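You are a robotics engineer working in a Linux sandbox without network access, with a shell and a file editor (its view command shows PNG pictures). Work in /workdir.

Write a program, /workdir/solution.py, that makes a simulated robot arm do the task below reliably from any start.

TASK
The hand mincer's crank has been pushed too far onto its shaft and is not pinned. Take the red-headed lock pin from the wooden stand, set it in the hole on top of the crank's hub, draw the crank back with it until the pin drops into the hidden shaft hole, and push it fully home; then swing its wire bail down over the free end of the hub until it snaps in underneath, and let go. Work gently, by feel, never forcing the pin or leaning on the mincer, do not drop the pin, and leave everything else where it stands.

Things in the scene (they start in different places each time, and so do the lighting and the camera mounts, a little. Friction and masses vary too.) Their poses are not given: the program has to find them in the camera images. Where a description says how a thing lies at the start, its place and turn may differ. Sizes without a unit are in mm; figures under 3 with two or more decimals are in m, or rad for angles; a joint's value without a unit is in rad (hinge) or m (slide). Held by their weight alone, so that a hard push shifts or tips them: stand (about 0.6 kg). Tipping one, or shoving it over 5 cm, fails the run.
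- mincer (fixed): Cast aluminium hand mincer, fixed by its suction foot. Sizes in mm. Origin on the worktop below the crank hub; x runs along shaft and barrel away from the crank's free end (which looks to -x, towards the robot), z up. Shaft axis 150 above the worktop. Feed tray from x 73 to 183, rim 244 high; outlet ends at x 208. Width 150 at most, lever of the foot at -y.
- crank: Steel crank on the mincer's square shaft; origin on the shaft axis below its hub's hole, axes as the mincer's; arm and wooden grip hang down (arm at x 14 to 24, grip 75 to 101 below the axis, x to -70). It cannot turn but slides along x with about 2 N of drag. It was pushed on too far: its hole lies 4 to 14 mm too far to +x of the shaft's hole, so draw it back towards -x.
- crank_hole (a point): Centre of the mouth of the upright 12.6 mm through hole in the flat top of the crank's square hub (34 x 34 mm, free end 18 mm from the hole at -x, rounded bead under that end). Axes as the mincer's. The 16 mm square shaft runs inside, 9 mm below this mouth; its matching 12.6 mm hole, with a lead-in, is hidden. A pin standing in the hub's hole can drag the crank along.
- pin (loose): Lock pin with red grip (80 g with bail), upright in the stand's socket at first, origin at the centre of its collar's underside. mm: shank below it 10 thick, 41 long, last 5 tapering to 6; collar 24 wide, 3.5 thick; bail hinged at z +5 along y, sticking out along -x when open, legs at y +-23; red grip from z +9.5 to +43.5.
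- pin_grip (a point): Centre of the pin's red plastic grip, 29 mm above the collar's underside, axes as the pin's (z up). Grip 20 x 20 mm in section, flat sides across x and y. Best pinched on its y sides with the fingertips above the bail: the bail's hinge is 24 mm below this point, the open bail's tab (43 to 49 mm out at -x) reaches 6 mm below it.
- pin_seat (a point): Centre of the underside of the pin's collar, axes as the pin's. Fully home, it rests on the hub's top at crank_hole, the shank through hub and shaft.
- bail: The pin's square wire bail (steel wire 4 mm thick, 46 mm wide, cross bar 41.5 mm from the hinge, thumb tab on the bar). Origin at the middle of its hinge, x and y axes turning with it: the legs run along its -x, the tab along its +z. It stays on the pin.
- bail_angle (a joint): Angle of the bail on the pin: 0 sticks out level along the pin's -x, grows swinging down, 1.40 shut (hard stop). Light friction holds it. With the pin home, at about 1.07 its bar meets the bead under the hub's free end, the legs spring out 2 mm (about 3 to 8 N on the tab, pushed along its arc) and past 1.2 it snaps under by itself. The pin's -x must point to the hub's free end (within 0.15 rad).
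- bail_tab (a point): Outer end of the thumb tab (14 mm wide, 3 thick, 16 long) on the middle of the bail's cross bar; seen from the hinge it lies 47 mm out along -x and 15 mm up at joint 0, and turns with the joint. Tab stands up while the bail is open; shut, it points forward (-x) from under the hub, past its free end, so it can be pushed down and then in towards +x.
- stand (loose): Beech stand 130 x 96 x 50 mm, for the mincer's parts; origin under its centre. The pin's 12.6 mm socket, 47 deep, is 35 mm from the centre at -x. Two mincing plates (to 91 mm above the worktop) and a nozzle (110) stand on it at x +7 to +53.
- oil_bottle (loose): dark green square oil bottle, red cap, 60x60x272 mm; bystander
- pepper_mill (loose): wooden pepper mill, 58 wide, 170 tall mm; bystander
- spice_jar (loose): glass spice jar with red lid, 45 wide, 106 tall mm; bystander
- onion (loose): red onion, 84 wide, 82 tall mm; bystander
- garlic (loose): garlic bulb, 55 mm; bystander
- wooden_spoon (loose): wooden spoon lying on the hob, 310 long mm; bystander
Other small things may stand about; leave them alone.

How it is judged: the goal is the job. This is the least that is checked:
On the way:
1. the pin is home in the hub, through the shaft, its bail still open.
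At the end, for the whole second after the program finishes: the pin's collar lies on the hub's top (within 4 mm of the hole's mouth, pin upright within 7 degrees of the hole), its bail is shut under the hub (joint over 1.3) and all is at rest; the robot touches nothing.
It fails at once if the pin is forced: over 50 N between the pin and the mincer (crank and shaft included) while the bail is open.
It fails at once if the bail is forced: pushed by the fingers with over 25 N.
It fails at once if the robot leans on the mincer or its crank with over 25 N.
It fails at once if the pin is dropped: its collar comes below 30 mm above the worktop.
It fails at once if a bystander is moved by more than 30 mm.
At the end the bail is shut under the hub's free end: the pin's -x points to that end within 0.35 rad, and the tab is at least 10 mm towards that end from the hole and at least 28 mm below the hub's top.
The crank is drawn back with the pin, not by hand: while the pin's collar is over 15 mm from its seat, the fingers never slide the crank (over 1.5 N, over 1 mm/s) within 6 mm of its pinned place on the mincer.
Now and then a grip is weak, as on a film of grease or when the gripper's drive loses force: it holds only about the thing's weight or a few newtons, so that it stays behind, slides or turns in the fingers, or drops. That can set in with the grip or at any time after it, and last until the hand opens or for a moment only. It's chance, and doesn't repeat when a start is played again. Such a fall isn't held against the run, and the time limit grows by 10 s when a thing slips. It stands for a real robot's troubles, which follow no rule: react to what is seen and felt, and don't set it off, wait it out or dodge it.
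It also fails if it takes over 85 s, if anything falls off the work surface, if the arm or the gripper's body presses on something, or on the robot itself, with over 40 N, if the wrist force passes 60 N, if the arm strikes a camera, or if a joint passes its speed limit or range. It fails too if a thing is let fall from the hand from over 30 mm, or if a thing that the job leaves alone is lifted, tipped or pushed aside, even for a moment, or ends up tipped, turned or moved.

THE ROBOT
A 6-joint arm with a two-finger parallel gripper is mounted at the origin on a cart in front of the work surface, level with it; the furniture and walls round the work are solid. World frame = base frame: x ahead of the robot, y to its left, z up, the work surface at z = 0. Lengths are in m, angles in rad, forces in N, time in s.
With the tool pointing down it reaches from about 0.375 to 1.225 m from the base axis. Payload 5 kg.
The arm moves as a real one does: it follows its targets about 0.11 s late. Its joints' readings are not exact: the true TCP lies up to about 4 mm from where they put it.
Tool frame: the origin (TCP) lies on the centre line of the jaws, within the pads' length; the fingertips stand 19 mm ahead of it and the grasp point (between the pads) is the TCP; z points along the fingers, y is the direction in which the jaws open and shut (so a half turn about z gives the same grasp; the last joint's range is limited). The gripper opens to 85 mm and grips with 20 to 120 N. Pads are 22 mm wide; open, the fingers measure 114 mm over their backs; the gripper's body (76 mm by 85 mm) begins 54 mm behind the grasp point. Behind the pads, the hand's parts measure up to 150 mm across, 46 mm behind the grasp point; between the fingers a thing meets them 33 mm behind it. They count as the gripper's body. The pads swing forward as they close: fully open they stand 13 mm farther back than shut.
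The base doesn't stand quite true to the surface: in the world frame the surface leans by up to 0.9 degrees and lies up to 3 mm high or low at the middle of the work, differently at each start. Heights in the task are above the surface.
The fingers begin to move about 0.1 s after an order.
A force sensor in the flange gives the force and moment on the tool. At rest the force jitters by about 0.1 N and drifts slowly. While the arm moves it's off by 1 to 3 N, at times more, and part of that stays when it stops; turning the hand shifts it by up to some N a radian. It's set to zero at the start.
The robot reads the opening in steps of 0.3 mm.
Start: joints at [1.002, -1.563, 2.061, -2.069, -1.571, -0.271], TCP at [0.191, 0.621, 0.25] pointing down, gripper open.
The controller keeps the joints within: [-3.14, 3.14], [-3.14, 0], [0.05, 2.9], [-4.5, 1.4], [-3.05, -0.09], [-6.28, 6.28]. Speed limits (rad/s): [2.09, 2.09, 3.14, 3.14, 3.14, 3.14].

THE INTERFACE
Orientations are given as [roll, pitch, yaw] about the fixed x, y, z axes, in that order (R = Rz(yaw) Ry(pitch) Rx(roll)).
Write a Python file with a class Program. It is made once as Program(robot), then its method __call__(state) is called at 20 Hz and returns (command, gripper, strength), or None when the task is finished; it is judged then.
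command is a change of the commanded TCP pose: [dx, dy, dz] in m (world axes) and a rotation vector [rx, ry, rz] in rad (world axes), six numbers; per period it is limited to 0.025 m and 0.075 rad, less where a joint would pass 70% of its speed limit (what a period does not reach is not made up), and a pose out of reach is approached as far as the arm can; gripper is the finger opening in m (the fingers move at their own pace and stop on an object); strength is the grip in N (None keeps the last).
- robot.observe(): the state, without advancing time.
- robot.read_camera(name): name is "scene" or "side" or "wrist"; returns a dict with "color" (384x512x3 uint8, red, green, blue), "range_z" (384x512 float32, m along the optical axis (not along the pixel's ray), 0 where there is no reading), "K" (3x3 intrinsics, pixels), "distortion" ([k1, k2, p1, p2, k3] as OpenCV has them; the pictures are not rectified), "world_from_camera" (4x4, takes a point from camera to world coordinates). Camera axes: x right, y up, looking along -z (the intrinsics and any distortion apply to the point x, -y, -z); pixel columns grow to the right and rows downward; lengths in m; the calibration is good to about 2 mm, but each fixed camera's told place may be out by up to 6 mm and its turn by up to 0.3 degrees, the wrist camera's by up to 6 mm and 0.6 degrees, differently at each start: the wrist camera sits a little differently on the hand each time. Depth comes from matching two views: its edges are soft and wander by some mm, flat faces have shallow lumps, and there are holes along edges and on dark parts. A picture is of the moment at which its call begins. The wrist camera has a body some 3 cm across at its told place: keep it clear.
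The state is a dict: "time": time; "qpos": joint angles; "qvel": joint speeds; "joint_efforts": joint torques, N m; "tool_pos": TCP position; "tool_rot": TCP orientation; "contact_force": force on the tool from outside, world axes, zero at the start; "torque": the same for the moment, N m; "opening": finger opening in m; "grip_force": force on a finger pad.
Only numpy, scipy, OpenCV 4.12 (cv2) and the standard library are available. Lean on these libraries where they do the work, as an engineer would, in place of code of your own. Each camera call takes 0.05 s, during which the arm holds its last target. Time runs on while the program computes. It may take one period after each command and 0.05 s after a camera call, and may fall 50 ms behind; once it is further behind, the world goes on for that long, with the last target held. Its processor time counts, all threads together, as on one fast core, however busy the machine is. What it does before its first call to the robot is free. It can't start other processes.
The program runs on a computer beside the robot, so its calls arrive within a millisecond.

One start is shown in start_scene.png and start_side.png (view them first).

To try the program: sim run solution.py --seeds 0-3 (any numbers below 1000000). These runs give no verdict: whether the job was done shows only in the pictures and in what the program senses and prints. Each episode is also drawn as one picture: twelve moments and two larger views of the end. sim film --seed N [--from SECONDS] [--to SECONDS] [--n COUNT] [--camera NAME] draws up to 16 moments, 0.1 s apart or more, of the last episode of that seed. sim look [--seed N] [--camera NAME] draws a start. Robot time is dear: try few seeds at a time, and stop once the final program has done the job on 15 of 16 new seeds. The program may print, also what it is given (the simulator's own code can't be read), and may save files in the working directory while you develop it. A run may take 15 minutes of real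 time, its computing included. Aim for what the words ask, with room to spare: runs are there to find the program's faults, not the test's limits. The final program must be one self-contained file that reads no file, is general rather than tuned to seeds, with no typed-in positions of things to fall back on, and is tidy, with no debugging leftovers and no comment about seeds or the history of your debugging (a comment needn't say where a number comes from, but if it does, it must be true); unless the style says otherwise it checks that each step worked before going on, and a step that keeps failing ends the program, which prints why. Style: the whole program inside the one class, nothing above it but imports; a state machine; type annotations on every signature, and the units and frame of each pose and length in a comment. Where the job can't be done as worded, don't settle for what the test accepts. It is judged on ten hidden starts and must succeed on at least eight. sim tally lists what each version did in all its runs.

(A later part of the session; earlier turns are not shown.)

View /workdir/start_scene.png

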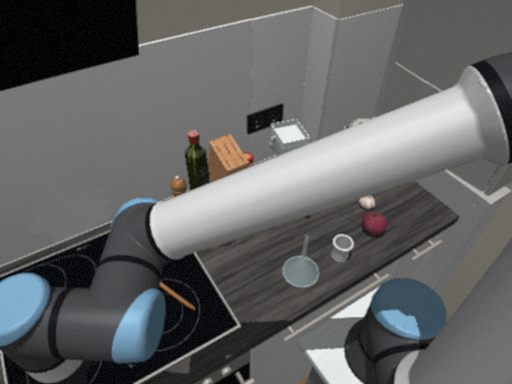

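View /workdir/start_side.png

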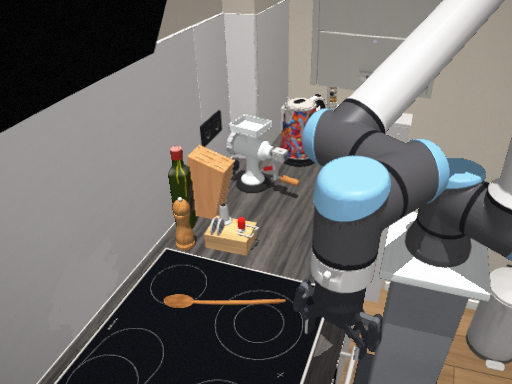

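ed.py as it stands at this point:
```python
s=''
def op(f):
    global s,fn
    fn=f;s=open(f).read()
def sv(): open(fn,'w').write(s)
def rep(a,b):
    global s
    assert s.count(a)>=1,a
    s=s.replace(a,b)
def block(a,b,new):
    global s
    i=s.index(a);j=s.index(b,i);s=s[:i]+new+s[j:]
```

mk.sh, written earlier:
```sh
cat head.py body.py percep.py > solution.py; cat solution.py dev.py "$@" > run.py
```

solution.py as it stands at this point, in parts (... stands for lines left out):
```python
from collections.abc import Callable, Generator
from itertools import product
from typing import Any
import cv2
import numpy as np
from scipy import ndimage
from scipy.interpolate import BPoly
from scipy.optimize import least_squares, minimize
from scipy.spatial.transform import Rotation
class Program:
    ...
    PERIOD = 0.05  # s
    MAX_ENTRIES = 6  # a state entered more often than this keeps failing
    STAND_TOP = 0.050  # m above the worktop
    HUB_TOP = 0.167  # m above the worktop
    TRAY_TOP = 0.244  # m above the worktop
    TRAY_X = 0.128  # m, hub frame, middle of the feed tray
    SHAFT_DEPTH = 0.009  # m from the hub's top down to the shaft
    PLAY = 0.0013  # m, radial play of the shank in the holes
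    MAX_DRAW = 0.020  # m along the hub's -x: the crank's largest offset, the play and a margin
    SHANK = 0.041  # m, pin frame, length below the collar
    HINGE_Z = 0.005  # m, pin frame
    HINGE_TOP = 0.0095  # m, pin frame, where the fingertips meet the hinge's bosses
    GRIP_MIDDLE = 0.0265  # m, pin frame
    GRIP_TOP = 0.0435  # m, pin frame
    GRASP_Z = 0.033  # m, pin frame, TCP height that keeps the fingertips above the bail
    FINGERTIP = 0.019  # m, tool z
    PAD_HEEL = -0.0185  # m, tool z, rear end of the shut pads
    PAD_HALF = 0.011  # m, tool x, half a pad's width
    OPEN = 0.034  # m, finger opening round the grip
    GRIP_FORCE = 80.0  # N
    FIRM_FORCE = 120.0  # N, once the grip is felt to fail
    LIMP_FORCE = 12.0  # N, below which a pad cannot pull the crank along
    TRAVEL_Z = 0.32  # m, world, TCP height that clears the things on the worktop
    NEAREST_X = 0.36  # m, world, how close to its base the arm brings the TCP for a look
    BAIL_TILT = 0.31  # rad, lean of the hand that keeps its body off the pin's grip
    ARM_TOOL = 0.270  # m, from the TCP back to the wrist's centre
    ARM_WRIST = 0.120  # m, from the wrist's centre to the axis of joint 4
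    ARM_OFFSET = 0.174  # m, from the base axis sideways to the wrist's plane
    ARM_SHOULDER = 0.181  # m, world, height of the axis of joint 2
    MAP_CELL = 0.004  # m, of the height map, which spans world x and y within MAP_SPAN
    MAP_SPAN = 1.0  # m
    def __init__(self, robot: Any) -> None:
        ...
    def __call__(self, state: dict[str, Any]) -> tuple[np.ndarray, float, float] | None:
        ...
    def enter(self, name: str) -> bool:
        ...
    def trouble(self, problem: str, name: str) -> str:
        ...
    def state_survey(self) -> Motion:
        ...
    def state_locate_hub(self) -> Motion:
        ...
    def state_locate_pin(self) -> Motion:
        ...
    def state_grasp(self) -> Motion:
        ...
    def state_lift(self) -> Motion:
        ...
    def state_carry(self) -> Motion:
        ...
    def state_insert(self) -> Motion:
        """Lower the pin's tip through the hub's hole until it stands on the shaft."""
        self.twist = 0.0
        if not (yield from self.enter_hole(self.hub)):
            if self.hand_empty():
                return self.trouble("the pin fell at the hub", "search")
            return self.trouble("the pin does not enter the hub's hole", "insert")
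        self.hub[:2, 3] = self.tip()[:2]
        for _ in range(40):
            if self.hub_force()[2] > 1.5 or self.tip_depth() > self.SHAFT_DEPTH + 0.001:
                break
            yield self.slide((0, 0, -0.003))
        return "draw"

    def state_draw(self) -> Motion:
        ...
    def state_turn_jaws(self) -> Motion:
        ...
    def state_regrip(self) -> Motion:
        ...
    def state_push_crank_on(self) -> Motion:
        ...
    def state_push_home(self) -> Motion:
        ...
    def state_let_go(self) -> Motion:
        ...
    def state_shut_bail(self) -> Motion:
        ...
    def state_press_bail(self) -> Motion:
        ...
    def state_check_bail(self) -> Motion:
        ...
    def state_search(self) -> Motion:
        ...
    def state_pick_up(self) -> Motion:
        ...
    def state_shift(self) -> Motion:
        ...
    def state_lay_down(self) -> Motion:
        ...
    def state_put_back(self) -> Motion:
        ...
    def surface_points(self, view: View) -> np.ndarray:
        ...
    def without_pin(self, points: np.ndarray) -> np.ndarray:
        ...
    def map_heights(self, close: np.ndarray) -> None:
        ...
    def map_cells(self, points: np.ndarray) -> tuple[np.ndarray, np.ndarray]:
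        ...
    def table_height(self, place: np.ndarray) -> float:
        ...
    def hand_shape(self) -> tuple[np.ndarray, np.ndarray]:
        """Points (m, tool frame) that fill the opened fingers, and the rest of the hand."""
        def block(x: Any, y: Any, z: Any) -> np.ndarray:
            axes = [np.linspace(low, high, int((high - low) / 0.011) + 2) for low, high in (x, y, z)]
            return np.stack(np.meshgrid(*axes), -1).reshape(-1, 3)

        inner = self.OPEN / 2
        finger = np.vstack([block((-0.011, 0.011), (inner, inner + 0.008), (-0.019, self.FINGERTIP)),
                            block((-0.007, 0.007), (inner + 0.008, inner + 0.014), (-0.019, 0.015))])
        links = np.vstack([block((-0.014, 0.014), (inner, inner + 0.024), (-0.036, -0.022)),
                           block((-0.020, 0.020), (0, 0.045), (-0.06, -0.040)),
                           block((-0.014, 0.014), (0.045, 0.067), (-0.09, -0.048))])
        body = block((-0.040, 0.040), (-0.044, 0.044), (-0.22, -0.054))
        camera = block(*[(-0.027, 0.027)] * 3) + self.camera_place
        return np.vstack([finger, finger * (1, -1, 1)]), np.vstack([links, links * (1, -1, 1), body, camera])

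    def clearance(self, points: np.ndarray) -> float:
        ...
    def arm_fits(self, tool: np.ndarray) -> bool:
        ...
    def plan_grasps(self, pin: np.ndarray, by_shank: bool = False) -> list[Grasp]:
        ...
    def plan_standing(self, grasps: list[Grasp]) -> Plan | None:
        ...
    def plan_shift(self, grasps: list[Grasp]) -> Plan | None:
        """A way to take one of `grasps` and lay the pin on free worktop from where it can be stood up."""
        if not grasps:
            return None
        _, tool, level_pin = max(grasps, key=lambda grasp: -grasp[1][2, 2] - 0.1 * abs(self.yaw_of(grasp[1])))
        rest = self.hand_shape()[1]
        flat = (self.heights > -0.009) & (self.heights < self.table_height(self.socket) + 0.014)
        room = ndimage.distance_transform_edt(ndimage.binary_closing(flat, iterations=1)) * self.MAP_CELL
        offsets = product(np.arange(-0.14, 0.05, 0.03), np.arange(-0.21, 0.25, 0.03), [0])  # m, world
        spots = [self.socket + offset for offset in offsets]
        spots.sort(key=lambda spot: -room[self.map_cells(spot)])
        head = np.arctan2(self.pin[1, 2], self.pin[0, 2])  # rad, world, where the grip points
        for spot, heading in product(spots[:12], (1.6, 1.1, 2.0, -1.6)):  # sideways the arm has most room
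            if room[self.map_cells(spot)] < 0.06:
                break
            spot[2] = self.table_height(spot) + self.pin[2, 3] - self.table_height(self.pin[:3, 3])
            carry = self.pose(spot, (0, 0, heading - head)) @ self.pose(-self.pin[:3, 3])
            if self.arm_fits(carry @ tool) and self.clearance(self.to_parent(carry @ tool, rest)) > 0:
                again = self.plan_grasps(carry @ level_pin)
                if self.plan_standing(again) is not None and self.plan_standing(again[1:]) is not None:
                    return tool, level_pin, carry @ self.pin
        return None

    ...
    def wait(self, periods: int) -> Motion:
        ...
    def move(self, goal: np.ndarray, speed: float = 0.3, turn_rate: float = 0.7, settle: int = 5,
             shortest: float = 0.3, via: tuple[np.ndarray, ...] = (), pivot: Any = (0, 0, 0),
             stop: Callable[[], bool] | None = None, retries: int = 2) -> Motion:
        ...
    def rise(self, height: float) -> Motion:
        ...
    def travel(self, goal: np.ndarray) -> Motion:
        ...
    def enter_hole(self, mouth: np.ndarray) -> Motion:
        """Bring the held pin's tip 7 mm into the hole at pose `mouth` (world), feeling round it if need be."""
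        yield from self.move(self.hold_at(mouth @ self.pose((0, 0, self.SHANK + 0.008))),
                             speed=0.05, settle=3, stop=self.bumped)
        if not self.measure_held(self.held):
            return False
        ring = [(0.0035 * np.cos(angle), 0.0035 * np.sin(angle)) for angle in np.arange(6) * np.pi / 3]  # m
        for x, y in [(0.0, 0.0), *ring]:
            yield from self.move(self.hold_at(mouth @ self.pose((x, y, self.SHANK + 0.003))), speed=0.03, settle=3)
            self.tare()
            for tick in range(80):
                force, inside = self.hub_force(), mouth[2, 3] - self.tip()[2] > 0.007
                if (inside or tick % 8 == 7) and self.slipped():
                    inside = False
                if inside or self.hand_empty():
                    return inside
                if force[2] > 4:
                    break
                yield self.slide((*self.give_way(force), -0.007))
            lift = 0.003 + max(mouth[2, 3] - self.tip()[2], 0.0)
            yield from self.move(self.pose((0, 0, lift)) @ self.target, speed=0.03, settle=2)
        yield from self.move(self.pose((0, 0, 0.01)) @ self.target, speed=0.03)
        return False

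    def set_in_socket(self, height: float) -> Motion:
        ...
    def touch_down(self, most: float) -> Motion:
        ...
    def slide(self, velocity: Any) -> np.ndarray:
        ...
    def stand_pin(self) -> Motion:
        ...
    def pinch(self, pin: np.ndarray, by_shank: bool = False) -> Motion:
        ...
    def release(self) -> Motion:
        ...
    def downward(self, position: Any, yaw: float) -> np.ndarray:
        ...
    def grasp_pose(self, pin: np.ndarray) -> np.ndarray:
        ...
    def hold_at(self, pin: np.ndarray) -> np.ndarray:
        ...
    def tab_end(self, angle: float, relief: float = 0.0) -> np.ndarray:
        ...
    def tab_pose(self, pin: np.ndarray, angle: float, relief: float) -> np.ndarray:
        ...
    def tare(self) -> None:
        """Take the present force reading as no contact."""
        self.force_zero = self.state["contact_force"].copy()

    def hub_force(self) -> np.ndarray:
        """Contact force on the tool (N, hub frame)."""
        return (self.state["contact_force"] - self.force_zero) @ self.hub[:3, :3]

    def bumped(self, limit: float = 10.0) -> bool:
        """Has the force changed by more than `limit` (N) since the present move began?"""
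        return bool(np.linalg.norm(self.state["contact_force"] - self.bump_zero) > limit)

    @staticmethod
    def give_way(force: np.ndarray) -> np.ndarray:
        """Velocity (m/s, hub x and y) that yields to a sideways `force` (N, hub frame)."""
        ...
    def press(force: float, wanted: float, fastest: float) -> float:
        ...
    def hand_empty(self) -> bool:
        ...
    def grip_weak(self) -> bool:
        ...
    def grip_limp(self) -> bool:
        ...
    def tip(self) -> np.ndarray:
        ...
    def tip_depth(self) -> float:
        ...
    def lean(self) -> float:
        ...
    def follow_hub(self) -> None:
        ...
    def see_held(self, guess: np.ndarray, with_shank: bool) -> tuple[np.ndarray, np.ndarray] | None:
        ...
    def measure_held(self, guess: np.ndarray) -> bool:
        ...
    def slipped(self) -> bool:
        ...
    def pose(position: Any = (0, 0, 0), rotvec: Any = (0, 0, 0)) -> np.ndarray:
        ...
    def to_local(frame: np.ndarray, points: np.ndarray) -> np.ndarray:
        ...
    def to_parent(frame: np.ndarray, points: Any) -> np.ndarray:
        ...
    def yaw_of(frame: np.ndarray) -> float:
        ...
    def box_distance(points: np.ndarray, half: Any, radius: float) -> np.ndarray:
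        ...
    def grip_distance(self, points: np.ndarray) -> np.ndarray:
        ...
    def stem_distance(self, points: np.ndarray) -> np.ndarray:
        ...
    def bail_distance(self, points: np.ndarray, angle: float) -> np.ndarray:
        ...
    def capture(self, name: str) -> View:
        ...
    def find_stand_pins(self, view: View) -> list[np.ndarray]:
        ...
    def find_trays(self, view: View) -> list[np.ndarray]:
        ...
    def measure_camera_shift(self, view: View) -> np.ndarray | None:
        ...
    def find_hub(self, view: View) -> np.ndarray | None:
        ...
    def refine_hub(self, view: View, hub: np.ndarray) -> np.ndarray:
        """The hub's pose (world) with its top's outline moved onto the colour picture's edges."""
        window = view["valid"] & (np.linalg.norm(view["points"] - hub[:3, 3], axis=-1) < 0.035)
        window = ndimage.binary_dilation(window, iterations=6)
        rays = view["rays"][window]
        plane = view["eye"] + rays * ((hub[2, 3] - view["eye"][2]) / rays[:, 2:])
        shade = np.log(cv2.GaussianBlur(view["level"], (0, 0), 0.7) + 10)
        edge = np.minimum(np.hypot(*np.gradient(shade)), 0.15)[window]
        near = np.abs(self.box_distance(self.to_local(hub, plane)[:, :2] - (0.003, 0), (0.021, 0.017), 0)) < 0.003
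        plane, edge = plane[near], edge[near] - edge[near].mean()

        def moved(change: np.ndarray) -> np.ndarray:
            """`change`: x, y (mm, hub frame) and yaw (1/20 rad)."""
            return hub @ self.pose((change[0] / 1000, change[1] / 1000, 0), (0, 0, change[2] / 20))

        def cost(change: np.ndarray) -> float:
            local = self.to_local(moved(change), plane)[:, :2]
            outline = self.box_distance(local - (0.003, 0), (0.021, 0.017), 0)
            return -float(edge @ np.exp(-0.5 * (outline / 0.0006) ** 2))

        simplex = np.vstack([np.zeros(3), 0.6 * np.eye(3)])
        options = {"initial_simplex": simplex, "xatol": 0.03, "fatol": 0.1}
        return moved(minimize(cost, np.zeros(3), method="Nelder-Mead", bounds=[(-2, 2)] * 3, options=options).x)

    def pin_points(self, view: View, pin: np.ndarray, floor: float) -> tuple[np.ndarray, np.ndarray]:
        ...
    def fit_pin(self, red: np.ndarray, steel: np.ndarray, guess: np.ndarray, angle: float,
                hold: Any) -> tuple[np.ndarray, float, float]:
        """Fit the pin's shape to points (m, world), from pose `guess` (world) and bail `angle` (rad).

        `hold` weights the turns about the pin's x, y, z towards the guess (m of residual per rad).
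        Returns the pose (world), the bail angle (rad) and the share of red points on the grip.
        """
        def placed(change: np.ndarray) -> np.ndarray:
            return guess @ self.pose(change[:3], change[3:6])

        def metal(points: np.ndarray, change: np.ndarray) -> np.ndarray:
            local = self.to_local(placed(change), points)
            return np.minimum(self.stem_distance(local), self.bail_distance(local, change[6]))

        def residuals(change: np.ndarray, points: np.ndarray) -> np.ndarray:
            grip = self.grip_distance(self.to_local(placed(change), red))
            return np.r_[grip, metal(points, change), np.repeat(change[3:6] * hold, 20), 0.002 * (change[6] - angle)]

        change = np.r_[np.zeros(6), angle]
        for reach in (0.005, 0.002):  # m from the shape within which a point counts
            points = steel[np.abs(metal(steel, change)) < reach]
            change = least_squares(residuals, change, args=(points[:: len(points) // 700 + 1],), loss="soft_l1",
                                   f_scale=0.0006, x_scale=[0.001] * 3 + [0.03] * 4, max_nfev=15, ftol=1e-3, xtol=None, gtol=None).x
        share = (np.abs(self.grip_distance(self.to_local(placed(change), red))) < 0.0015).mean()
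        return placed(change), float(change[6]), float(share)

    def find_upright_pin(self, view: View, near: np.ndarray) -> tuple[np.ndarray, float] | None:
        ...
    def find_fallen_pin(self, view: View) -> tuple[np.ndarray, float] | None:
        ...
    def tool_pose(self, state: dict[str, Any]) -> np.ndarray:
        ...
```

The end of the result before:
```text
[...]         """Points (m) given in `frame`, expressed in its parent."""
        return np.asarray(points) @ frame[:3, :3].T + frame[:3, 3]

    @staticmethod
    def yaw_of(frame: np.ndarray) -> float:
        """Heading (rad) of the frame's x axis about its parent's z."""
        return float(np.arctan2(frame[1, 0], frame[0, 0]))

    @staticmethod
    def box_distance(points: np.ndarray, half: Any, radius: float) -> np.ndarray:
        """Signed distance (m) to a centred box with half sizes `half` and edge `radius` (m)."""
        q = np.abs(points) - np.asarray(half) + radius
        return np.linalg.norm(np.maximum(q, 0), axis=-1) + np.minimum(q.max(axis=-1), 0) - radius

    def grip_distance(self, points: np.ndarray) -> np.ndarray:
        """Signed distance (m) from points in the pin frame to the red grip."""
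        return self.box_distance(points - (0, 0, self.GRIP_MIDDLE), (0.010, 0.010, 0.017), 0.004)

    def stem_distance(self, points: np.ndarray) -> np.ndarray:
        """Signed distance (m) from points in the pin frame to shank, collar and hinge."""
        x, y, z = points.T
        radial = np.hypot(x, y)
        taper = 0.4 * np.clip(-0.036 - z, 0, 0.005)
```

```bash
cd /workdir; python3 - <<'E'
import ed
from ed import op,rep,block,sv
op('body.py')
rep('''        for spot, heading in product(spots[:12], (1.6, 1.1, 2.0, -1.6)):  # sideways the arm has most room
            if room[self.map_cells(spot)] < 0.06:
                break
''','''        spots = [spot for spot in spots[:12] if room[self.map_cells(spot)] > 0.06]
        for heading, spot in product((1.6, 1.1, 2.0, -1.6), spots):  # rad, world; sideways the arm has most room
''')
rep('''        ring = [(0.0035''','''        if mouth[2, 3] - self.tip()[2] > 0.004:  # it has slid through the fingers into the hole
            self.tare()
            return True
        ring = [(0.0035''')
rep("self.tip_depth() > self.SHAFT_DEPTH + 0.001:","self.tip_depth() > self.SHAFT_DEPTH + 0.001 or self.grip_limp():")
rep('''    def bumped(self, limit: float = 10.0) -> bool:
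        """Has the force changed by more than `limit` (N) since the present move began?"""''','''    def bumped(self) -> bool:
        """Has the force changed by more than motion explains since the present move began?"""''')
rep("self.bump_zero) > limit)","self.bump_zero) > 10)")
rep('''        def block(x: Any, y: Any, z: Any) -> np.ndarray:
''','''        def block(x: Any, y: Any, z: Any) -> np.ndarray:
            """Grid of points over the ranges `x`, `y`, `z` (m, tool frame)."""
''')
sv()
op('percep.py')
rep('''        near = np.abs(self.box_distance(self.to_local(hub, plane)[:, :2] - (0.003, 0), (0.021, 0.017), 0)) < 0.003
''','''
        def off_outline(frame: np.ndarray, points: np.ndarray) -> np.ndarray:
            """Signed distance (m) of points (m, world) from the top's outline, the hub being at `frame` (world)."""
            return self.box_distance(self.to_local(frame, points)[:, :2] - (0.003, 0), (0.021, 0.017), 0)

        near = np.abs(off_outline(hub, plane)) < 0.003
''')
rep('''            local = self.to_local(moved(change), plane)[:, :2]
            outline = self.box_distance(local - (0.003, 0), (0.021, 0.017), 0)
            return -float(edge @ np.exp(-0.5 * (outline / 0.0006) ** 2))''','''            return -float(edge @ np.exp(-0.5 * (off_outline(moved(change), plane) / 0.0006) ** 2))''')
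rep('''        def placed(change: np.ndarray) -> np.ndarray:
''','''        def placed(change: np.ndarray) -> np.ndarray:
            """`change`: shift (m) and turn (rad) in the guess's frame, then the bail angle (rad)."""
''')
sv()
E
sh mk.sh; awk 'length>120{print FNR": "$0}' solution.py; sed -n '/def capture/,$p' solution.py
```

```text
1137:                                    f_scale=0.0006, x_scale=[0.001] * 3 + [0.03] * 4, max_nfev=15, ftol=1e-3, xtol=None, gtol=None).x
    def capture(self, name: str) -> View:
        """One picture with a point (m, world) and colour classes for each pixel."""
        tool = self.tool_pose(self.robot.observe())
        image = self.robot.read_camera(name)
        depth = image["range_z"]
        if name not in self.rays:
            rows, cols = np.indices(depth.shape, dtype=np.float32)
            pixels = np.stack([cols, rows], -1).reshape(-1, 1, 2)
            flat = cv2.undistortPoints(pixels, image["K"], np.asarray(image["distortion"]))
            self.rays[name] = np.dstack([flat.reshape(*depth.shape, 2) * (1, -1), -np.ones(depth.shape)])
        camera = np.array(image["world_from_camera"])
        if name == "wrist":
            camera[:3, 3] += tool[:3, :3] @ self.camera_shift
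            self.camera_place = self.to_local(tool, camera[:3, 3])
        rays = self.rays[name] @ camera[:3, :3].T
        valid = depth > 0
        # Pixels smeared over a depth edge lie on no surface.
        filled = np.where(valid, depth, cv2.medianBlur(depth, 3))
        step = cv2.morphologyEx(filled, cv2.MORPH_GRADIENT, np.ones((3, 3), np.uint8))
        red, green, blue = image["color"].astype(np.float32).transpose(2, 0, 1)
        high, low = np.maximum(np.maximum(red, green), blue), np.minimum(np.minimum(red, green), blue)
        return {
            "tool": tool, "eye": camera[:3, 3], "rays": rays, "valid": valid, "level": high, "focal": image["K"][0, 0],
            "points": camera[:3, 3] + rays * depth[..., None],
            "solid": valid & (step < 9 * depth / image["K"][0, 0]),
            "red": valid & (red > 2.1 * np.maximum(green, blue)) & (red > 35),
            "grey": valid & (high - low < 0.25 * high + 4),
            "wood": valid & (red > 1.25 * blue) & (green > 0.65 * red) & (green <= red) & (red > 50),
        }

    def find_stand_pins(self, view: View) -> list[np.ndarray]:
        """Small red things at grip height over wood, best first: their positions (m, world)."""
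        points = view["points"]
        height = points[..., 2]
        wood = points[view["wood"] & (np.abs(height - self.STAND_TOP) < 0.015)]
        labels, _ = ndimage.label(view["red"] & (height > 0.045) & (height < 0.115))
        found = []
        for index, window in enumerate(ndimage.find_objects(labels), 1):
            blob = points[window][labels[window] == index]
            centre = np.median(blob, axis=0)
            if len(blob) < 12 or np.median(np.linalg.norm((blob - centre)[:, :2], axis=1)) > 0.014:
                continue
            support = int((np.linalg.norm((wood - centre)[:, :2], axis=1) < 0.05).sum())
            if support > 20:
                found.append((support, centre))
        return [centre for _, centre in sorted(found, key=lambda item: -item[0])]

    def find_trays(self, view: View) -> list[np.ndarray]:
        """Free-standing grey things that end at the feed tray's height, best first (m, world)."""
        cell = 0.01  # m, grid of the map seen from above
        keep = view["valid"] & (view["points"][..., 2] > 0.20) & (view["points"][..., 2] < 0.30)
        keep &= np.linalg.norm(view["points"][..., :2], axis=-1) < 1.2
        points, grey = view["points"][keep], view["grey"][keep]
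        cells = tuple(((points[:, :2] + 1.2) / cell).astype(int).T)
        occupancy = np.zeros((241, 241), int)
        np.add.at(occupancy, cells, 1)
        labels, count = ndimage.label(occupancy >= 3, np.ones((3, 3)))
        found = []
        for index in range(1, count + 1):
            member = labels[cells] == index
            if member.sum() < 80:
                continue
            low, high = np.percentile(points[member], [2, 98], axis=0)
            size = (high - low)[:2]
            if abs(high[2] - self.TRAY_TOP) < 0.02 and 0.05 < size.max() < 0.19:
                found.append((grey[member].mean() - 3 * np.abs(size - 0.105).sum(), (low + high) / 2))
        return [centre for _, centre in sorted(found, key=lambda item: -item[0])]

    def measure_camera_shift(self, view: View) -> np.ndarray | None:
        """Correction (m, tool frame) that puts the shut pads, as seen, where they are."""
        points = self.to_local(view["tool"], view["points"])
        x, y, z = points.transpose(2, 0, 1)
        near = view["valid"] & (np.abs(x - self.PAD_HALF) < 0.010) & (np.abs(y) < 0.018)
        side = near & (np.abs(z + 0.001) < 0.009)
        if side.sum() < 300:
            return None
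        light = side & (view["level"] > 0.7 * np.percentile(view["level"][side], 90))
        face_x = float(np.median(x[light]))
        # The pads' light sides, drawn on their own plane, lie evenly about the jaws' centre line.
        eye = self.to_local(view["tool"], view["eye"])
        rays = view["rays"][light] @ view["tool"][:3, :3]
        across = eye[1] + rays[:, 1] * (face_x - eye[0]) / rays[:, 0]
        low, high = np.percentile(across, [15, 85])
        centre_y = (low + high) / 2
        heel = near & (view["level"] > 0.7 * np.median(view["level"][light])) & (z < -0.008) & (z > -0.03)
        heel &= (x < face_x - 0.0012) & (np.abs(np.abs(y - centre_y) - 0.004) < 0.0012)
        if heel.sum() < 10 or not 0.007 < high - low < 0.014:
            return None
        return np.array([self.PAD_HALF - face_x, -centre_y, self.PAD_HEEL - np.median(z[heel])])

    def find_hub(self, view: View) -> np.ndarray | None:
        """Pose (world) of the mouth of the hub's hole, from the outline of the hub's flat top."""
        height = view["points"][..., 2]
        band = view["solid"] & view["grey"] & (np.abs(height - self.HUB_TOP) < 0.016)
        best, least = None, 0.007  # m, the most that the outline's size may be out
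        for level in np.arange(-0.012, 0.0121, 0.002) + self.HUB_TOP:
            labels, _ = ndimage.label(band & (np.abs(height - level) < 0.002))
            for index in np.flatnonzero(np.bincount(labels.ravel())[1:] > 600) + 1:
                patch = labels == index
                top = float(np.median(height[patch]))
                if abs(top - level) > 0.0012:
                    continue
                rays = view["rays"][patch]
                flat = view["eye"][:2] + rays[:, :2] * ((top - view["eye"][2]) / rays[:, 2:])
                centre, size, degrees = cv2.minAreaRect((flat * 1000).astype(np.float32))
                error = np.abs(np.sort(size) / 1000 - (0.034, 0.042)).sum()
                yaw = np.radians(degrees) + (np.pi / 2 if size[1] > size[0] else 0)
                yaw = (yaw + np.pi / 2) % np.pi - np.pi / 2  # the free end looks at the robot
                hub = self.pose((*np.array(centre) / 1000, top), (0, 0, yaw)) @ self.pose((-0.003, 0, 0))
                has_hole = (np.linalg.norm(flat - hub[:2, 3], axis=1) < 0.004).mean() < 0.01
                if has_hole and error < least:
                    best, least = hub, error
        return None if best is None else self.refine_hub(view, best)

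    def refine_hub(self, view: View, hub: np.ndarray) -> np.ndarray:
        """The hub's pose (world) with its top's outline moved onto the colour picture's edges."""
        window = view["valid"] & (np.linalg.norm(view["points"] - hub[:3, 3], axis=-1) < 0.035)
        window = ndimage.binary_dilation(window, iterations=6)
        rays = view["rays"][window]
        plane = view["eye"] + rays * ((hub[2, 3] - view["eye"][2]) / rays[:, 2:])
        shade = np.log(cv2.GaussianBlur(view["level"], (0, 0), 0.7) + 10)
        edge = np.minimum(np.hypot(*np.gradient(shade)), 0.15)[window]

        def off_outline(frame: np.ndarray, points: np.ndarray) -> np.ndarray:
            """Signed distance (m) of points (m, world) from the top's outline, the hub being at `frame` (world)."""
            return self.box_distance(self.to_local(frame, points)[:, :2] - (0.003, 0), (0.021, 0.017), 0)

        near = np.abs(off_outline(hub, plane)) < 0.003
        plane, edge = plane[near], edge[near] - edge[near].mean()

        def moved(change: np.ndarray) -> np.ndarray:
            """`change`: x, y (mm, hub frame) and yaw (1/20 rad)."""
            return hub @ self.pose((change[0] / 1000, change[1] / 1000, 0), (0, 0, change[2] / 20))

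        def cost(change: np.ndarray) -> float:
            return -float(edge @ np.exp(-0.5 * (off_outline(moved(change), plane) / 0.0006) ** 2))

        simplex = np.vstack([np.zeros(3), 0.6 * np.eye(3)])
        options = {"initial_simplex": simplex, "xatol": 0.03, "fatol": 0.1}
        return moved(minimize(cost, np.zeros(3), method="Nelder-Mead", bounds=[(-2, 2)] * 3, options=options).x)

    def pin_points(self, view: View, pin: np.ndarray, floor: float) -> tuple[np.ndarray, np.ndarray]:
        """Red and steel points (m, world) round pose `pin`, above height `floor` (m), not the fingers'."""
        near = view["solid"] & (np.linalg.norm(view["points"] - pin[:3, 3], axis=-1) < 0.07)
        red, steel = view["points"][near & view["red"]], view["points"][near & view["grey"]]
        steel = steel[(self.to_local(view["tool"], steel)[:, 2] > self.FINGERTIP + 0.002) & (steel[:, 2] > floor)]
        return red[:: len(red) // 500 + 1], steel

    def fit_pin(self, red: np.ndarray, steel: np.ndarray, guess: np.ndarray, angle: float,
                hold: Any) -> tuple[np.ndarray, float, float]:
        """Fit the pin's shape to points (m, world), from pose `guess` (world) and bail `angle` (rad).

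        `hold` weights the turns about the pin's x, y, z towards the guess (m of residual per rad).
        Returns the pose (world), the bail angle (rad) and the share of red points on the grip.
        """
        def placed(change: np.ndarray) -> np.ndarray:
            """`change`: shift (m) and turn (rad) in the guess's frame, then the bail angle (rad)."""
            return guess @ self.pose(change[:3], change[3:6])

        def metal(points: np.ndarray, change: np.ndarray) -> np.ndarray:
            local = self.to_local(placed(change), points)
            return np.minimum(self.stem_distance(local), self.bail_distance(local, change[6]))

        def residuals(change: np.ndarray, points: np.ndarray) -> np.ndarray:
            grip = self.grip_distance(self.to_local(placed(change), red))
            return np.r_[grip, metal(points, change), np.repeat(change[3:6] * hold, 20), 0.002 * (change[6] - angle)]

        change = np.r_[np.zeros(6), angle]
        for reach in (0.005, 0.002):  # m from the shape within which a point counts
            points = steel[np.abs(metal(steel, change)) < reach]
            change = least_squares(residuals, change, args=(points[:: len(points) // 700 + 1],), loss="soft_l1",
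                                   f_scale=0.0006, x_scale=[0.001] * 3 + [0.03] * 4, max_nfev=15, ftol=1e-3, xtol=None, gtol=None).x
        share = (np.abs(self.grip_distance(self.to_local(placed(change), red))) < 0.0015).mean()
        return placed(change), float(change[6]), float(share)

    def find_upright_pin(self, view: View, near: np.ndarray) -> tuple[np.ndarray, float] | None:
        """Pose (world) and bail angle (rad) of a pin standing with its grip near `near` (m, world)."""
        grip = view["points"][view["red"] & view["solid"]]
        grip = grip[np.linalg.norm(grip - near, axis=1) < 0.045]
        if len(grip) < 100:
            return None
        top = np.median(grip[grip[:, 2] > np.percentile(grip[:, 2], 90) - 0.002], axis=0)
        seat = top - (0, 0, self.GRIP_TOP)
        red, steel = self.pin_points(view, self.pose(seat), seat[2] + 0.002)
        sample = steel[:: len(steel) // 1200 + 1]
        guesses = [(self.pose(seat, (0, 0, yaw)), angle)
                   for yaw in np.arange(-np.pi, np.pi, 0.08) for angle in (-0.3, -0.15, 0.0, 0.15)]
        support = [(np.abs(self.bail_distance(self.to_local(guess, sample), angle)) < 0.002).sum()
                   for guess, angle in guesses]
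        if max(support) < 30:
            return None
        pin, angle, share = self.fit_pin(red, steel, *guesses[int(np.argmax(support))], (0.1, 0.1, 0))
        return (pin, angle) if share > 0.7 else None

    def find_fallen_pin(self, view: View) -> tuple[np.ndarray, float] | None:
        """Pose (world) and bail angle (rad) of a pin lying on the worktop or on something low."""
        points = view["points"]
        labels, _ = ndimage.label(view["red"] & (points[..., 2] < self.HUB_TOP - 0.04))
        best, most = None, 40  # the least number of steel points on a believable pin
        for index in np.flatnonzero(np.bincount(labels.ravel())[1:] > 120) + 1:
            blob = points[(labels == index) & view["solid"]]
            centre = np.median(blob, axis=0) if len(blob) > 60 else None
            if centre is None or np.percentile(np.linalg.norm(blob - centre, axis=1), 90) > 0.022:
                continue
            if len(blob) * (np.linalg.norm(centre - view["eye"]) / view["focal"]) ** 2 < 2.5e-4:  # m^2
                continue
            centre += 0.009 * (centre - view["eye"]) / np.linalg.norm(centre - view["eye"])
            around = view["solid"] & (np.linalg.norm(points - centre, axis=-1) < 0.085)
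            levels = points[around][:, 2]
            ground = np.percentile(levels[levels < np.percentile(levels, 10) + 0.009], 85)
            steel = points[around & view["grey"] & (points[..., 2] > ground + 0.003)]
            red, sample = blob[:: len(blob) // 300 + 1], steel[:: len(steel) // 500 + 1]
            # First the shank's direction, then the turn about it and the bail's angle.
            axes = [self.pose(centre, (0, 0, heading)) @ self.pose(rotvec=(0, np.pi / 2 + dip, 0))
                    @ self.pose((0, 0, -self.GRIP_MIDDLE))
                    for heading in np.arange(0, 2 * np.pi, 0.13) for dip in np.arange(-0.6, 0.61, 0.15)]
            axis = max(axes, key=lambda pin: (np.abs(self.stem_distance(self.to_local(pin, sample))) < 0.003).sum())
            off_stem = self.stem_distance(self.to_local(axis, sample)) > 0.003
            if (~off_stem).sum() < 10:
                continue
            sample = sample[off_stem]
            for rolls in np.arange(0, 2 * np.pi, np.pi / 12).reshape(4, -1):
                guesses = [(axis @ self.pose(rotvec=(0, 0, roll)), angle)
                           for roll in rolls for angle in np.arange(-0.44, 1.45, 0.14)]
                counts = [(self.bail_distance(self.to_local(pin, sample), angle) < 0.003).sum()
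                          for pin, angle in guesses]
                guess = guesses[int(np.argmax(counts))]
                pin, angle, share = self.fit_pin(red, steel, *guess, (0.0, 0.0, 0.0))
                local = self.to_local(pin, steel)
                stem = np.abs(self.stem_distance(local))
                gap = np.minimum(stem, np.abs(self.bail_distance(local, angle)))
                on_stem, support = (stem < 0.0015).sum(), share * (gap < 0.0015).sum()
                stands_clear = (gap < 0.0025).sum() > 0.7 * (gap < 0.012).sum()
                if share > 0.75 and on_stem > 20 and stands_clear and support > most:
                    best, most = (pin, angle), support
        return best

    def tool_pose(self, state: dict[str, Any]) -> np.ndarray:
        """The measured TCP pose (world)."""
        return self.pose(state["tool_pos"], Rotation.from_euler("xyz", state["tool_rot"]).as_rotvec())
```

```bash
cd /workdir && awk 'length>125{print FILENAME": "FNR": "length}' head.py body.py percep.py; grep -n "f_scale=0.0006" -B3 -A3 percep.py; wc -l solution.py; cat mk.sh
```

```bash
cd /workdir && sed -n 1,420p solution.py
```

```text
percep.py: 230: 132
227-        for reach in (0.005, 0.002):  # m from the shape within which a point counts
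228-            points = steel[np.abs(metal(steel, change)) < reach]
229-            change = least_squares(residuals, change, args=(points[:: len(points) // 700 + 1],), loss="soft_l1",
230:                                   f_scale=0.0006, x_scale=[0.001] * 3 + [0.03] * 4, max_nfev=15, ftol=1e-3, xtol=None, gtol=None).x
231-        share = (np.abs(self.grip_distance(self.to_local(placed(change), red))) < 0.0015).mean()
232-        return placed(change), float(change[6]), float(share)
233-
1205 solution.py
cat head.py body.py percep.py > solution.py; cat solution.py dev.py "$@" > run.py
```

```text
from collections.abc import Callable, Generator
from itertools import product
from typing import Any

import cv2
import numpy as np
from scipy import ndimage
from scipy.interpolate import BPoly
from scipy.optimize import least_squares, minimize
from scipy.spatial.transform import Rotation


class Program:
    """Pins the mincer's crank to its shaft and shuts the pin's bail.

    A state machine: each `state_*` method is a generator that yields the commanded TCP pose
    once per period and returns the name of the next state.

    Units are m, rad, N and s. Poses are 4x4 matrices. Frames:
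      world: the robot's base, z up.      tool: at the TCP, z along the fingers, jaws along y.
      hub: at the mouth of the hub's hole, x towards the mincer, z up.
      pin: at the centre of the collar's underside, z up the grip, the open bail at -x.
    """

    View = dict[str, Any]  # one camera picture, see `capture`
    Motion = Generator[np.ndarray, None, Any]
    Grasp = tuple[float, np.ndarray, np.ndarray]  # cost; poses (world) of the tool and of the pin between level jaws
    Plan = tuple[np.ndarray, np.ndarray, np.ndarray]  # those two poses, and the pin's pose (world) when set down

    PERIOD = 0.05  # s
    MAX_ENTRIES = 6  # a state entered more often than this keeps failing

    STAND_TOP = 0.050  # m above the worktop
    HUB_TOP = 0.167  # m above the worktop
    TRAY_TOP = 0.244  # m above the worktop
    TRAY_X = 0.128  # m, hub frame, middle of the feed tray
    SHAFT_DEPTH = 0.009  # m from the hub's top down to the shaft
    PLAY = 0.0013  # m, radial play of the shank in the holes
    MAX_DRAW = 0.020  # m along the hub's -x: the crank's largest offset, the play and a margin

    SHANK = 0.041  # m, pin frame, length below the collar
    HINGE_Z = 0.005  # m, pin frame
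    HINGE_TOP = 0.0095  # m, pin frame, where the fingertips meet the hinge's bosses
    GRIP_MIDDLE = 0.0265  # m, pin frame
    GRIP_TOP = 0.0435  # m, pin frame
    GRASP_Z = 0.033  # m, pin frame, TCP height that keeps the fingertips above the bail

    FINGERTIP = 0.019  # m, tool z
    PAD_HEEL = -0.0185  # m, tool z, rear end of the shut pads
    PAD_HALF = 0.011  # m, tool x, half a pad's width
    OPEN = 0.034  # m, finger opening round the grip
    GRIP_FORCE = 80.0  # N
    FIRM_FORCE = 120.0  # N, once the grip is felt to fail
    LIMP_FORCE = 12.0  # N, below which a pad cannot pull the crank along
    TRAVEL_Z = 0.32  # m, world, TCP height that clears the things on the worktop
    NEAREST_X = 0.36  # m, world, how close to its base the arm brings the TCP for a look
    BAIL_TILT = 0.31  # rad, lean of the hand that keeps its body off the pin's grip

    ARM_TOOL = 0.270  # m, from the TCP back to the wrist's centre
    ARM_WRIST = 0.120  # m, from the wrist's centre to the axis of joint 4
    ARM_OFFSET = 0.174  # m, from the base axis sideways to the wrist's plane
    ARM_SHOULDER = 0.181  # m, world, height of the axis of joint 2
    MAP_CELL = 0.004  # m, of the height map, which spans world x and y within MAP_SPAN
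    MAP_SPAN = 1.0  # m

    def __init__(self, robot: Any) -> None:
        self.robot = robot
        self.state: dict[str, Any] = {}
        self.activity = self.state_survey()
        self.entries: dict[str, int] = {}
        self.problem = ""  # what last went wrong
        self.target = np.eye(4)  # commanded TCP pose, world
        self.opening = 0.0  # m, commanded
        self.strength = self.GRIP_FORCE  # N, commanded
        self.force_zero = np.zeros(3)  # N, world
        self.bump_zero = np.zeros(3)  # N, world, reading at the start of the present move
        self.rays: dict[str, np.ndarray] = {}  # per camera and pixel, camera frame, at 1 m depth
        self.camera_shift = np.zeros(3)  # m, tool frame, error of the wrist camera's told place
        self.camera_place = np.zeros(3)  # m, tool frame, of the wrist camera
        self.tray_guesses: list[np.ndarray] = []  # m, world
        self.pin_guesses: list[np.ndarray] = []  # m, world, of the grip
        self.room = np.zeros((0, 3))  # m, world, the surroundings as the fixed cameras saw them
        self.round_stand = np.zeros((0, 3))  # m, world, the stand's surroundings by the wrist camera
        self.heights = np.zeros((0, 0))  # m, world z of whatever is highest over each map cell
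        self.heights_wide = np.zeros((0, 0))  # m, the same within the radius of a wrist joint
        self.socket: np.ndarray | None = None  # m, world, mouth of the stand's socket
        self.set_down = np.eye(4)  # pose, world, where a picked-up pin is to go
        self.hub = np.eye(4)  # pose, world
        self.pin = np.eye(4)  # pose, world, where the pin was last seen or left
        self.bail = 0.0  # rad
        self.holding = False
        self.held = np.eye(4)  # the pin's pose, tool frame
        self.held_by_grip = np.eye(4)  # the same from the red grip alone, to tell slips by
        self.twist = 0.0  # rad about z, wanted turn of the pin in the hub frame
        self.hub_start = np.eye(4)  # pose, world, before the crank is drawn

    def __call__(self, state: dict[str, Any]) -> tuple[np.ndarray, float, float] | None:
        if not self.state:
            self.target = self.tool_pose(state)
        self.state = state
        if self.holding and self.grip_weak():
            self.strength = self.FIRM_FORCE
        while True:
            try:
                goal = next(self.activity)
                break
            except StopIteration as finished:
                if not self.enter(finished.value):
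                    return None
        turn = Rotation.from_matrix(goal[:3, :3] @ self.target[:3, :3].T).as_rotvec()
        command = np.r_[goal[:3, 3] - self.target[:3, 3], turn]
        self.target = goal
        return command, self.opening, self.strength

    def enter(self, name: str) -> bool:
        """Switch to the named state; False if the program ends instead."""
        self.entries[name] = self.entries.get(name, 0) + 1
        if name == "done":
            print("Done: the pin is home and its bail is shut.")
            return False
        if name == "failed" or self.entries[name] > self.MAX_ENTRIES:
            print(f"Giving up: {self.problem}.")
            return False
        self.activity = getattr(self, f"state_{name}")()
        return True

    def trouble(self, problem: str, name: str) -> str:
        """Report a failed check and pass on the name of the state that deals with it."""
        self.problem = problem
        print(f"{self.state['time']:.1f} s: {problem}; next: {name}")
        return name

    # -------------------------------------------------------------------- states

    def state_survey(self) -> Motion:
        """Find the pin and the mincer roughly with the fixed cameras."""
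        for attempt in range(2):
            for name in ("side", "scene"):
                view = self.capture(name)
                points = view["points"][view["solid"] & (view["points"][..., 2] < 0.7)]
                hand = self.target[:2, 3]  # m, world; what is near the line to it is the arm itself
                on_arm = np.clip(points[:, :2] @ hand / (hand @ hand), 0, 1)[:, None] * hand
                self.room = np.vstack([self.room, points[np.linalg.norm(points[:, :2] - on_arm, axis=1) > 0.24]])
                self.pin_guesses += self.find_stand_pins(view)[:2]
                self.tray_guesses += self.find_trays(view)[:2]
                if self.pin_guesses and self.tray_guesses:
                    return "locate_hub"
            if attempt == 0:  # the arm may be in the way: swing it on a little
                yield from self.move(self.pose((0, 0, 0.05), (0, 0, 0.3)) @ self.target)
        return self.trouble("the fixed cameras do not show both the pin and the mincer", "failed")

    def state_locate_hub(self) -> Motion:
        """Check the wrist camera against the shut pads, then measure the hub from above."""
        if not self.tray_guesses:
            return self.trouble("the crank's hub was not found", "failed")
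        tray = self.tray_guesses.pop(0)
        look = self.downward((tray[0] - self.TRAY_X, tray[1], self.TRAVEL_Z), 0.0)
        tall = self.room[self.room[:, 2] > self.TRAVEL_Z - 0.02]
        if (np.linalg.norm((tall - look[:3, 3])[:, :2], axis=1) < 0.08).sum() > 30:
            return self.trouble("no room for the hand over what seemed to be the mincer", "locate_hub")
        yield from self.move(look)
        shift = self.measure_camera_shift(self.capture("wrist"))
        if shift is None:
            self.tray_guesses.insert(0, tray)
            return self.trouble("the wrist camera does not show the pads", "locate_hub")
        self.camera_shift += shift
        hub = self.find_hub(self.capture("wrist"))
        if hub is not None:
            # Seen from where the pin will hover, camera errors are the same for hole and pin.
            yield from self.move(self.grasp_pose(hub @ self.pose((0, 0, self.SHANK + 0.010))))
            hub = self.find_hub(self.capture("wrist"))
        if hub is None:
            yield from self.rise(self.TRAVEL_Z)
            return self.trouble("no hub where the mincer seemed to be", "locate_hub")
        self.hub, self.hub_start = hub, hub.copy()
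        return "locate_pin"

    def state_locate_pin(self) -> Motion:
        """Find the pin in its stand from above."""
        if not self.pin_guesses:
            return self.trouble("the pin was not found in its stand", "failed")
        guess = self.pin_guesses.pop(0)
        self.opening = self.OPEN
        yield from self.move(self.downward((guess[0], guess[1], self.TRAY_TOP + 0.035), 0.0))
        view = self.capture("wrist")
        found = self.find_upright_pin(view, guess)
        if found is None:
            return self.trouble("no pin where one seemed to be", "locate_pin")
        self.pin, self.bail = found
        self.round_stand = self.without_pin(self.surface_points(view))
        return "grasp"

    def state_grasp(self) -> Motion:
        """Take a close look at the standing pin and pinch its grip."""
        self.opening = self.OPEN
        yield from self.move(self.grasp_pose(self.pin @ self.pose((-0.02, 0, 0.04))), speed=0.2)
        found = self.find_upright_pin(self.capture("wrist"), self.to_parent(self.pin, (0, 0, 0.03)))
        if found is None:
            return self.trouble("the pin is not where it stood", "search")
        self.pin, self.bail = found
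        self.pin = self.pose(self.pin[:3, 3], (0, 0, self.yaw_of(self.pin)))
        if not (yield from self.move(self.grasp_pose(self.pin), speed=0.08, stop=self.bumped)):
            return self.trouble("the fingers met something on the way to the grip", "grasp")
        self.tare()
        if not (yield from self.pinch(self.pin)):
            yield from self.release()
            return self.trouble("the fingers did not close on the grip", "grasp")
        if self.pin[2, 3] > self.HUB_TOP - 0.02:
            return "push_home"
        self.socket = self.pin[:3, 3].copy() if self.socket is None else self.socket
        return "lift"

    def state_lift(self) -> Motion:
        """Raise the pin, and check that it comes along while the socket can still catch it."""
        yield from self.move(self.pose((0, 0, 0.020)) @ self.target, speed=0.05, settle=2)
        if not (self.slipped() or self.grip_weak()):
            return "carry"
        yield from self.wait(3)
        if self.measure_held(self.held) and not self.grip_limp():
            yield from self.set_in_socket(self.pin[2, 3])
        else:
            yield from self.release()
        return self.trouble("the grip was weak when the pin was lifted", "grasp")

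    def state_carry(self) -> Motion:
        """Bring the pin over the hub's hole, its bail towards the free end."""
        for stop in (self.grip_limp, self.hand_empty):
            hover = self.hold_at(self.hub @ self.pose((0, 0, self.SHANK + 0.030)))
            above = self.target.copy()
            above[2, 3] = hover[2, 3]
            # Stopping keeps a pin that is sliding out from being thrown among the other things.
            arrived = yield from self.move(hover, speed=0.2, via=(above, above), stop=stop)
            yield from self.wait(0 if arrived else 4)
            if self.hand_empty() or not self.measure_held(self.held):
                break
            if arrived:
                return "insert"
        return self.trouble("the pin fell on the way", "search")

    def state_insert(self) -> Motion:
        """Lower the pin's tip through the hub's hole until it stands on the shaft."""
        self.twist = 0.0
        if not (yield from self.enter_hole(self.hub)):
            if self.hand_empty():
                return self.trouble("the pin fell at the hub", "search")
            return self.trouble("the pin does not enter the hub's hole", "insert")
        self.hub[:2, 3] = self.tip()[:2]
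        for _ in range(40):
            if self.hub_force()[2] > 1.5 or self.tip_depth() > self.SHAFT_DEPTH + 0.001 or self.grip_limp():
                break
            yield self.slide((0, 0, -0.003))
        return "draw"

    def state_draw(self) -> Motion:
        """Draw the crank back with the pin pressed lightly on the shaft, until the pin drops in."""
        for tick in range(400):
            force = self.hub_force()
            dropped = self.tip_depth() > self.SHAFT_DEPTH + 0.009
            slipped = (dropped or tick % 5 == 4) and self.slipped()
            if self.hand_empty():
                return self.trouble("the pin fell at the hub", "search")
            if dropped and not slipped:
                return "push_home"
            if self.grip_limp() and self.entries.get("regrip", 0) < 2:
                return self.trouble("the grip has gone limp at the hub", "regrip")
            if self.lean() > 0.08 or (self.twist == 0 and self.strength == self.FIRM_FORCE):
                return self.trouble("the grip is too weak to draw the crank by friction", "turn_jaws")
            drawn = -self.to_local(self.hub_start, self.tip())[0]
            if drawn > self.MAX_DRAW or np.linalg.norm(force) > 20:
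                break
            # The draw slows as the tip loses its support, so the pin cannot skim over the hole.
            pull = 0.005 * np.clip((force[2] - 1.0) / 2.0, 0, 1) * np.clip((9 - force[0]) / 3, -0.5, 1)
            yield self.slide((-pull, self.give_way(force)[1], self.press(force[2], 4.0, 0.006)))
            self.follow_hub()
        return self.trouble("the pin did not find the shaft's hole", "push_crank_on")

    def state_turn_jaws(self) -> Motion:
        """Right the pin and give it a quarter turn, so that a pad's face pulls it and friction need not."""
        self.twist = np.pi / 2
        if not (yield from self.stand_pin()):
            return self.trouble("the pin fell at the hub", "search")
        return "draw"

    def state_regrip(self) -> Motion:
        """Renew a limp grip. A pin that only stands on the shaft topples when let go of, so the
        fingertips first slide down onto its hinge and clamp it against the shaft."""
        clamp_z = self.HINGE_TOP + self.FINGERTIP  # m, pin frame, of the TCP
        lowest = self.hub[2, 3] + self.SHANK + clamp_z - self.SHAFT_DEPTH  # m, world, with the pin on the shaft
        for _ in range(50):
            force = self.hub_force()[2]
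            if force > 7 or self.target[2, 3] < lowest - 0.012 or self.hand_empty():
                break
            yield self.slide((0, 0, self.press(force, 10.0, 0.014 if self.target[2, 3] > lowest + 0.001 else 0.007)))
        if not self.measure_held(self.held):
            return self.trouble("the pin fell at the hub", "search")
        if self.hub_force()[2] > 5 and self.held[2, 3] < clamp_z + 0.0015:
            self.opening, self.strength, self.holding = 0.026, self.GRIP_FORCE, False
            for _ in range(5):
                yield self.slide((0, 0, self.press(self.hub_force()[2], 10.0, 0.005)))
            yield from self.pinch(self.target @ self.held)
        if not (yield from self.stand_pin()):
            return self.trouble("the pin fell at the hub", "search")
        return "draw"

    def state_push_crank_on(self) -> Motion:
        """Slide the crank back to where it began, for another draw."""
        yield from self.move(self.pose((0, 0, 0.001)) @ self.target)
        back = self.hub_start[:3, 0] * (self.PLAY - self.to_local(self.hub_start, self.tip())[0])
        yield from self.move(self.pose(back) @ self.target, speed=0.008, stop=self.bumped)
        return "turn_jaws"

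    def state_push_home(self) -> Motion:
        """Lower the pin through shaft and hub, giving way sideways, until the collar bears."""
        self.twist = 0.0
        if self.lean() > 0.04 or abs(self.yaw_of(np.linalg.inv(self.hub) @ self.target @ self.held)) > 0.05:
            yield from self.stand_pin()
        pressed = 0
        for tick in range(200):
            if tick % 8 == 7 and self.slipped() and self.lean() > 0.06:
                break
            force, gap = self.hub_force(), self.SHANK - self.tip_depth()
            pressed = pressed + 1 if force[2] > 5 else 0
            if pressed > (3 if gap < 0.002 else 30):
                break
            sideways = self.give_way(force) - (0.003 if tick < 8 else 0.0, 0.0)  # first off the hole's wall
            yield self.slide((*sideways, self.press(force[2], 7.0, 0.018 if gap > 0.005 else 0.005)))
            self.follow_hub()
        if self.tip_depth() < self.SHAFT_DEPTH + 0.012:
            return self.trouble("the pin sticks at the mouth of the shaft's hole", "turn_jaws")
        return "let_go"

    def state_let_go(self) -> Motion:
        """Release the pin and check that it is home, its bail towards the hub's free end."""
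        self.pin = self.target @ self.held
        yield from self.release()
        yield from self.move(self.grasp_pose(self.hub @ self.pose((-0.025, 0, 0.045))), speed=0.12)
        found = self.find_upright_pin(self.capture("wrist"), self.to_parent(self.hub, (0, 0, 0.04)))
        if found is None:
            return self.trouble("the pin is not standing in the hub", "search")
        self.pin, self.bail = found
        offset = np.linalg.inv(self.hub) @ self.pin
        if offset[2, 3] > 0.002 or abs(self.yaw_of(offset)) > 0.1:
            return self.trouble("the pin is not home and square", "grasp")
        return "shut_bail"

    def state_shut_bail(self) -> Motion:
        """Lead the tab round its arc with the shut fingertips until the bail snaps under."""
        self.opening = 0.0
        pin = self.pose(self.pin[:3, 3], (0, 0, self.yaw_of(self.pin)))
        angle = min(self.bail, 0.9) - 0.15
        above = self.tab_pose(pin, angle, 0.0)
        above[2, 3] = self.target[2, 3] - 0.005
        yield from self.move(above, speed=0.12, settle=0)
        yield from self.move(self.tab_pose(pin, angle, 0.0), speed=0.08)
        self.tare()
        relief = 0.0  # m, out from the hinge
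        while angle < 1.30:
            force = self.hub_force()
            push = float(np.linalg.norm(force))
            if push > 16:
                break
            outward = self.tab_end(angle, 1.0) - self.tab_end(angle)  # unit vector from the hinge, pin frame
            relief = float(np.clip(relief + 0.0004 * self.PERIOD * (force @ outward), -0.002, 0.002))
            angle += self.PERIOD * (0.45 if angle < 0.92 and push < 4 else 0.15)
            yield self.tab_pose(pin, angle, relief)
        return "press_bail" if angle >= 1.30 else self.trouble("the bail resists", "check_bail")

    def state_press_bail(self) -> Motion:
        """Go down in front of the tab and nudge it in until the bail's hard stop is felt."""
        pin = self.pose(self.pin[:3, 3], (0, 0, self.yaw_of(self.pin)))
        edge = self.pose((-self.PAD_HALF, 0, -self.FINGERTIP))  # tool frame, to the fingertips' inner edge
        hand = self.pose(rotvec=(0, -self.BAIL_TILT, 0)) @ self.pose(rotvec=(np.pi, 0, 0)) @ edge
        for place in ((-0.032, 0, -0.032), (-0.030, 0, -0.044)):  # m, pin frame, of that edge
            if not (yield from self.move(pin @ self.pose(place) @ hand, speed=0.03, settle=2, stop=self.bumped)):
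                return self.trouble("the fingers met something in front of the tab", "check_bail")
        self.tare()
        for x in np.arange(-0.030, -0.016, 0.005 * self.PERIOD):
            if np.linalg.norm(self.hub_force()) > 4:
                break
            yield pin @ self.pose((x, 0, -0.044)) @ hand
        yield from self.move(pin @ self.pose((-0.032, 0, -0.042)) @ hand, speed=0.04, settle=0)
        return "check_bail"

    def state_check_bail(self) -> Motion:
        """From clear above, see that the pin is still home and the bail has gone under the hub."""
        yield from self.move(self.pose(-0.07 * self.target[:3, 2]) @ self.target, speed=0.12, settle=0)
        yield from self.move(self.hub @ self.pose((-0.05, 0, 0.075), (0, -self.BAIL_TILT, 0))
                             @ self.pose(rotvec=(np.pi, 0, 0)), speed=0.12)
        view = self.capture("wrist")
        red, steel = self.pin_points(view, self.pin, self.hub[2, 3] - 0.05)
        if len(red) < 100:
            return self.trouble("the pin has left the hub", "search")
        self.pin, _, _ = self.fit_pin(red, steel[:0], self.pin, 0.0, (0.1, 0.1, 0.1))
        local = self.to_local(self.pin, steel)
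        outside = local[(local[:, 0] < -0.027) & (np.abs(local[:, 1]) < 0.028)]
        angles = np.arange(-0.3, 1.25, 0.05)
        support = [(np.abs(self.bail_distance(outside, angle)) < 0.002).sum() for angle in angles]
        if max(support) > 25:
            self.bail = float(angles[np.argmax(support)])
            return self.trouble("the bail has not snapped under", "shut_bail")
        if self.pin[2, 3] - self.hub[2, 3] > 0.003:
            return self.trouble("the bail is down but the pin is not home", "failed")
        return "done"

    def state_search(self) -> Motion:
        """Look for a pin that has left the hand, from above the places where it may have fallen."""
        if self.socket is None:
            return self.trouble("the pin has gone from its stand", "failed")
        lost_at = self.target[:3, 3].copy()
        yield from self.release()
        holes = (self.socket, self.hub[:3, 3])
        places = [lost_at - (0.08, 0, 0), self.socket - (0.05, 0, 0), self.hub[:3, 3] - (0.12, 0, 0),
                  (self.socket + self.hub[:3, 3]) / 2 + (0.06, 0, 0)]  # m, world
        seen = []
        for place in places:
            yield from self.travel(self.downward((max(place[0], self.NEAREST_X), place[1], self.TRAVEL_Z - 0.03), 0.0))
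            view = self.capture("wrist")
            seen.append(self.surface_points(view))
            for hole in holes:
                found = self.find_upright_pin(view, hole + (0, 0, 0.035))
```

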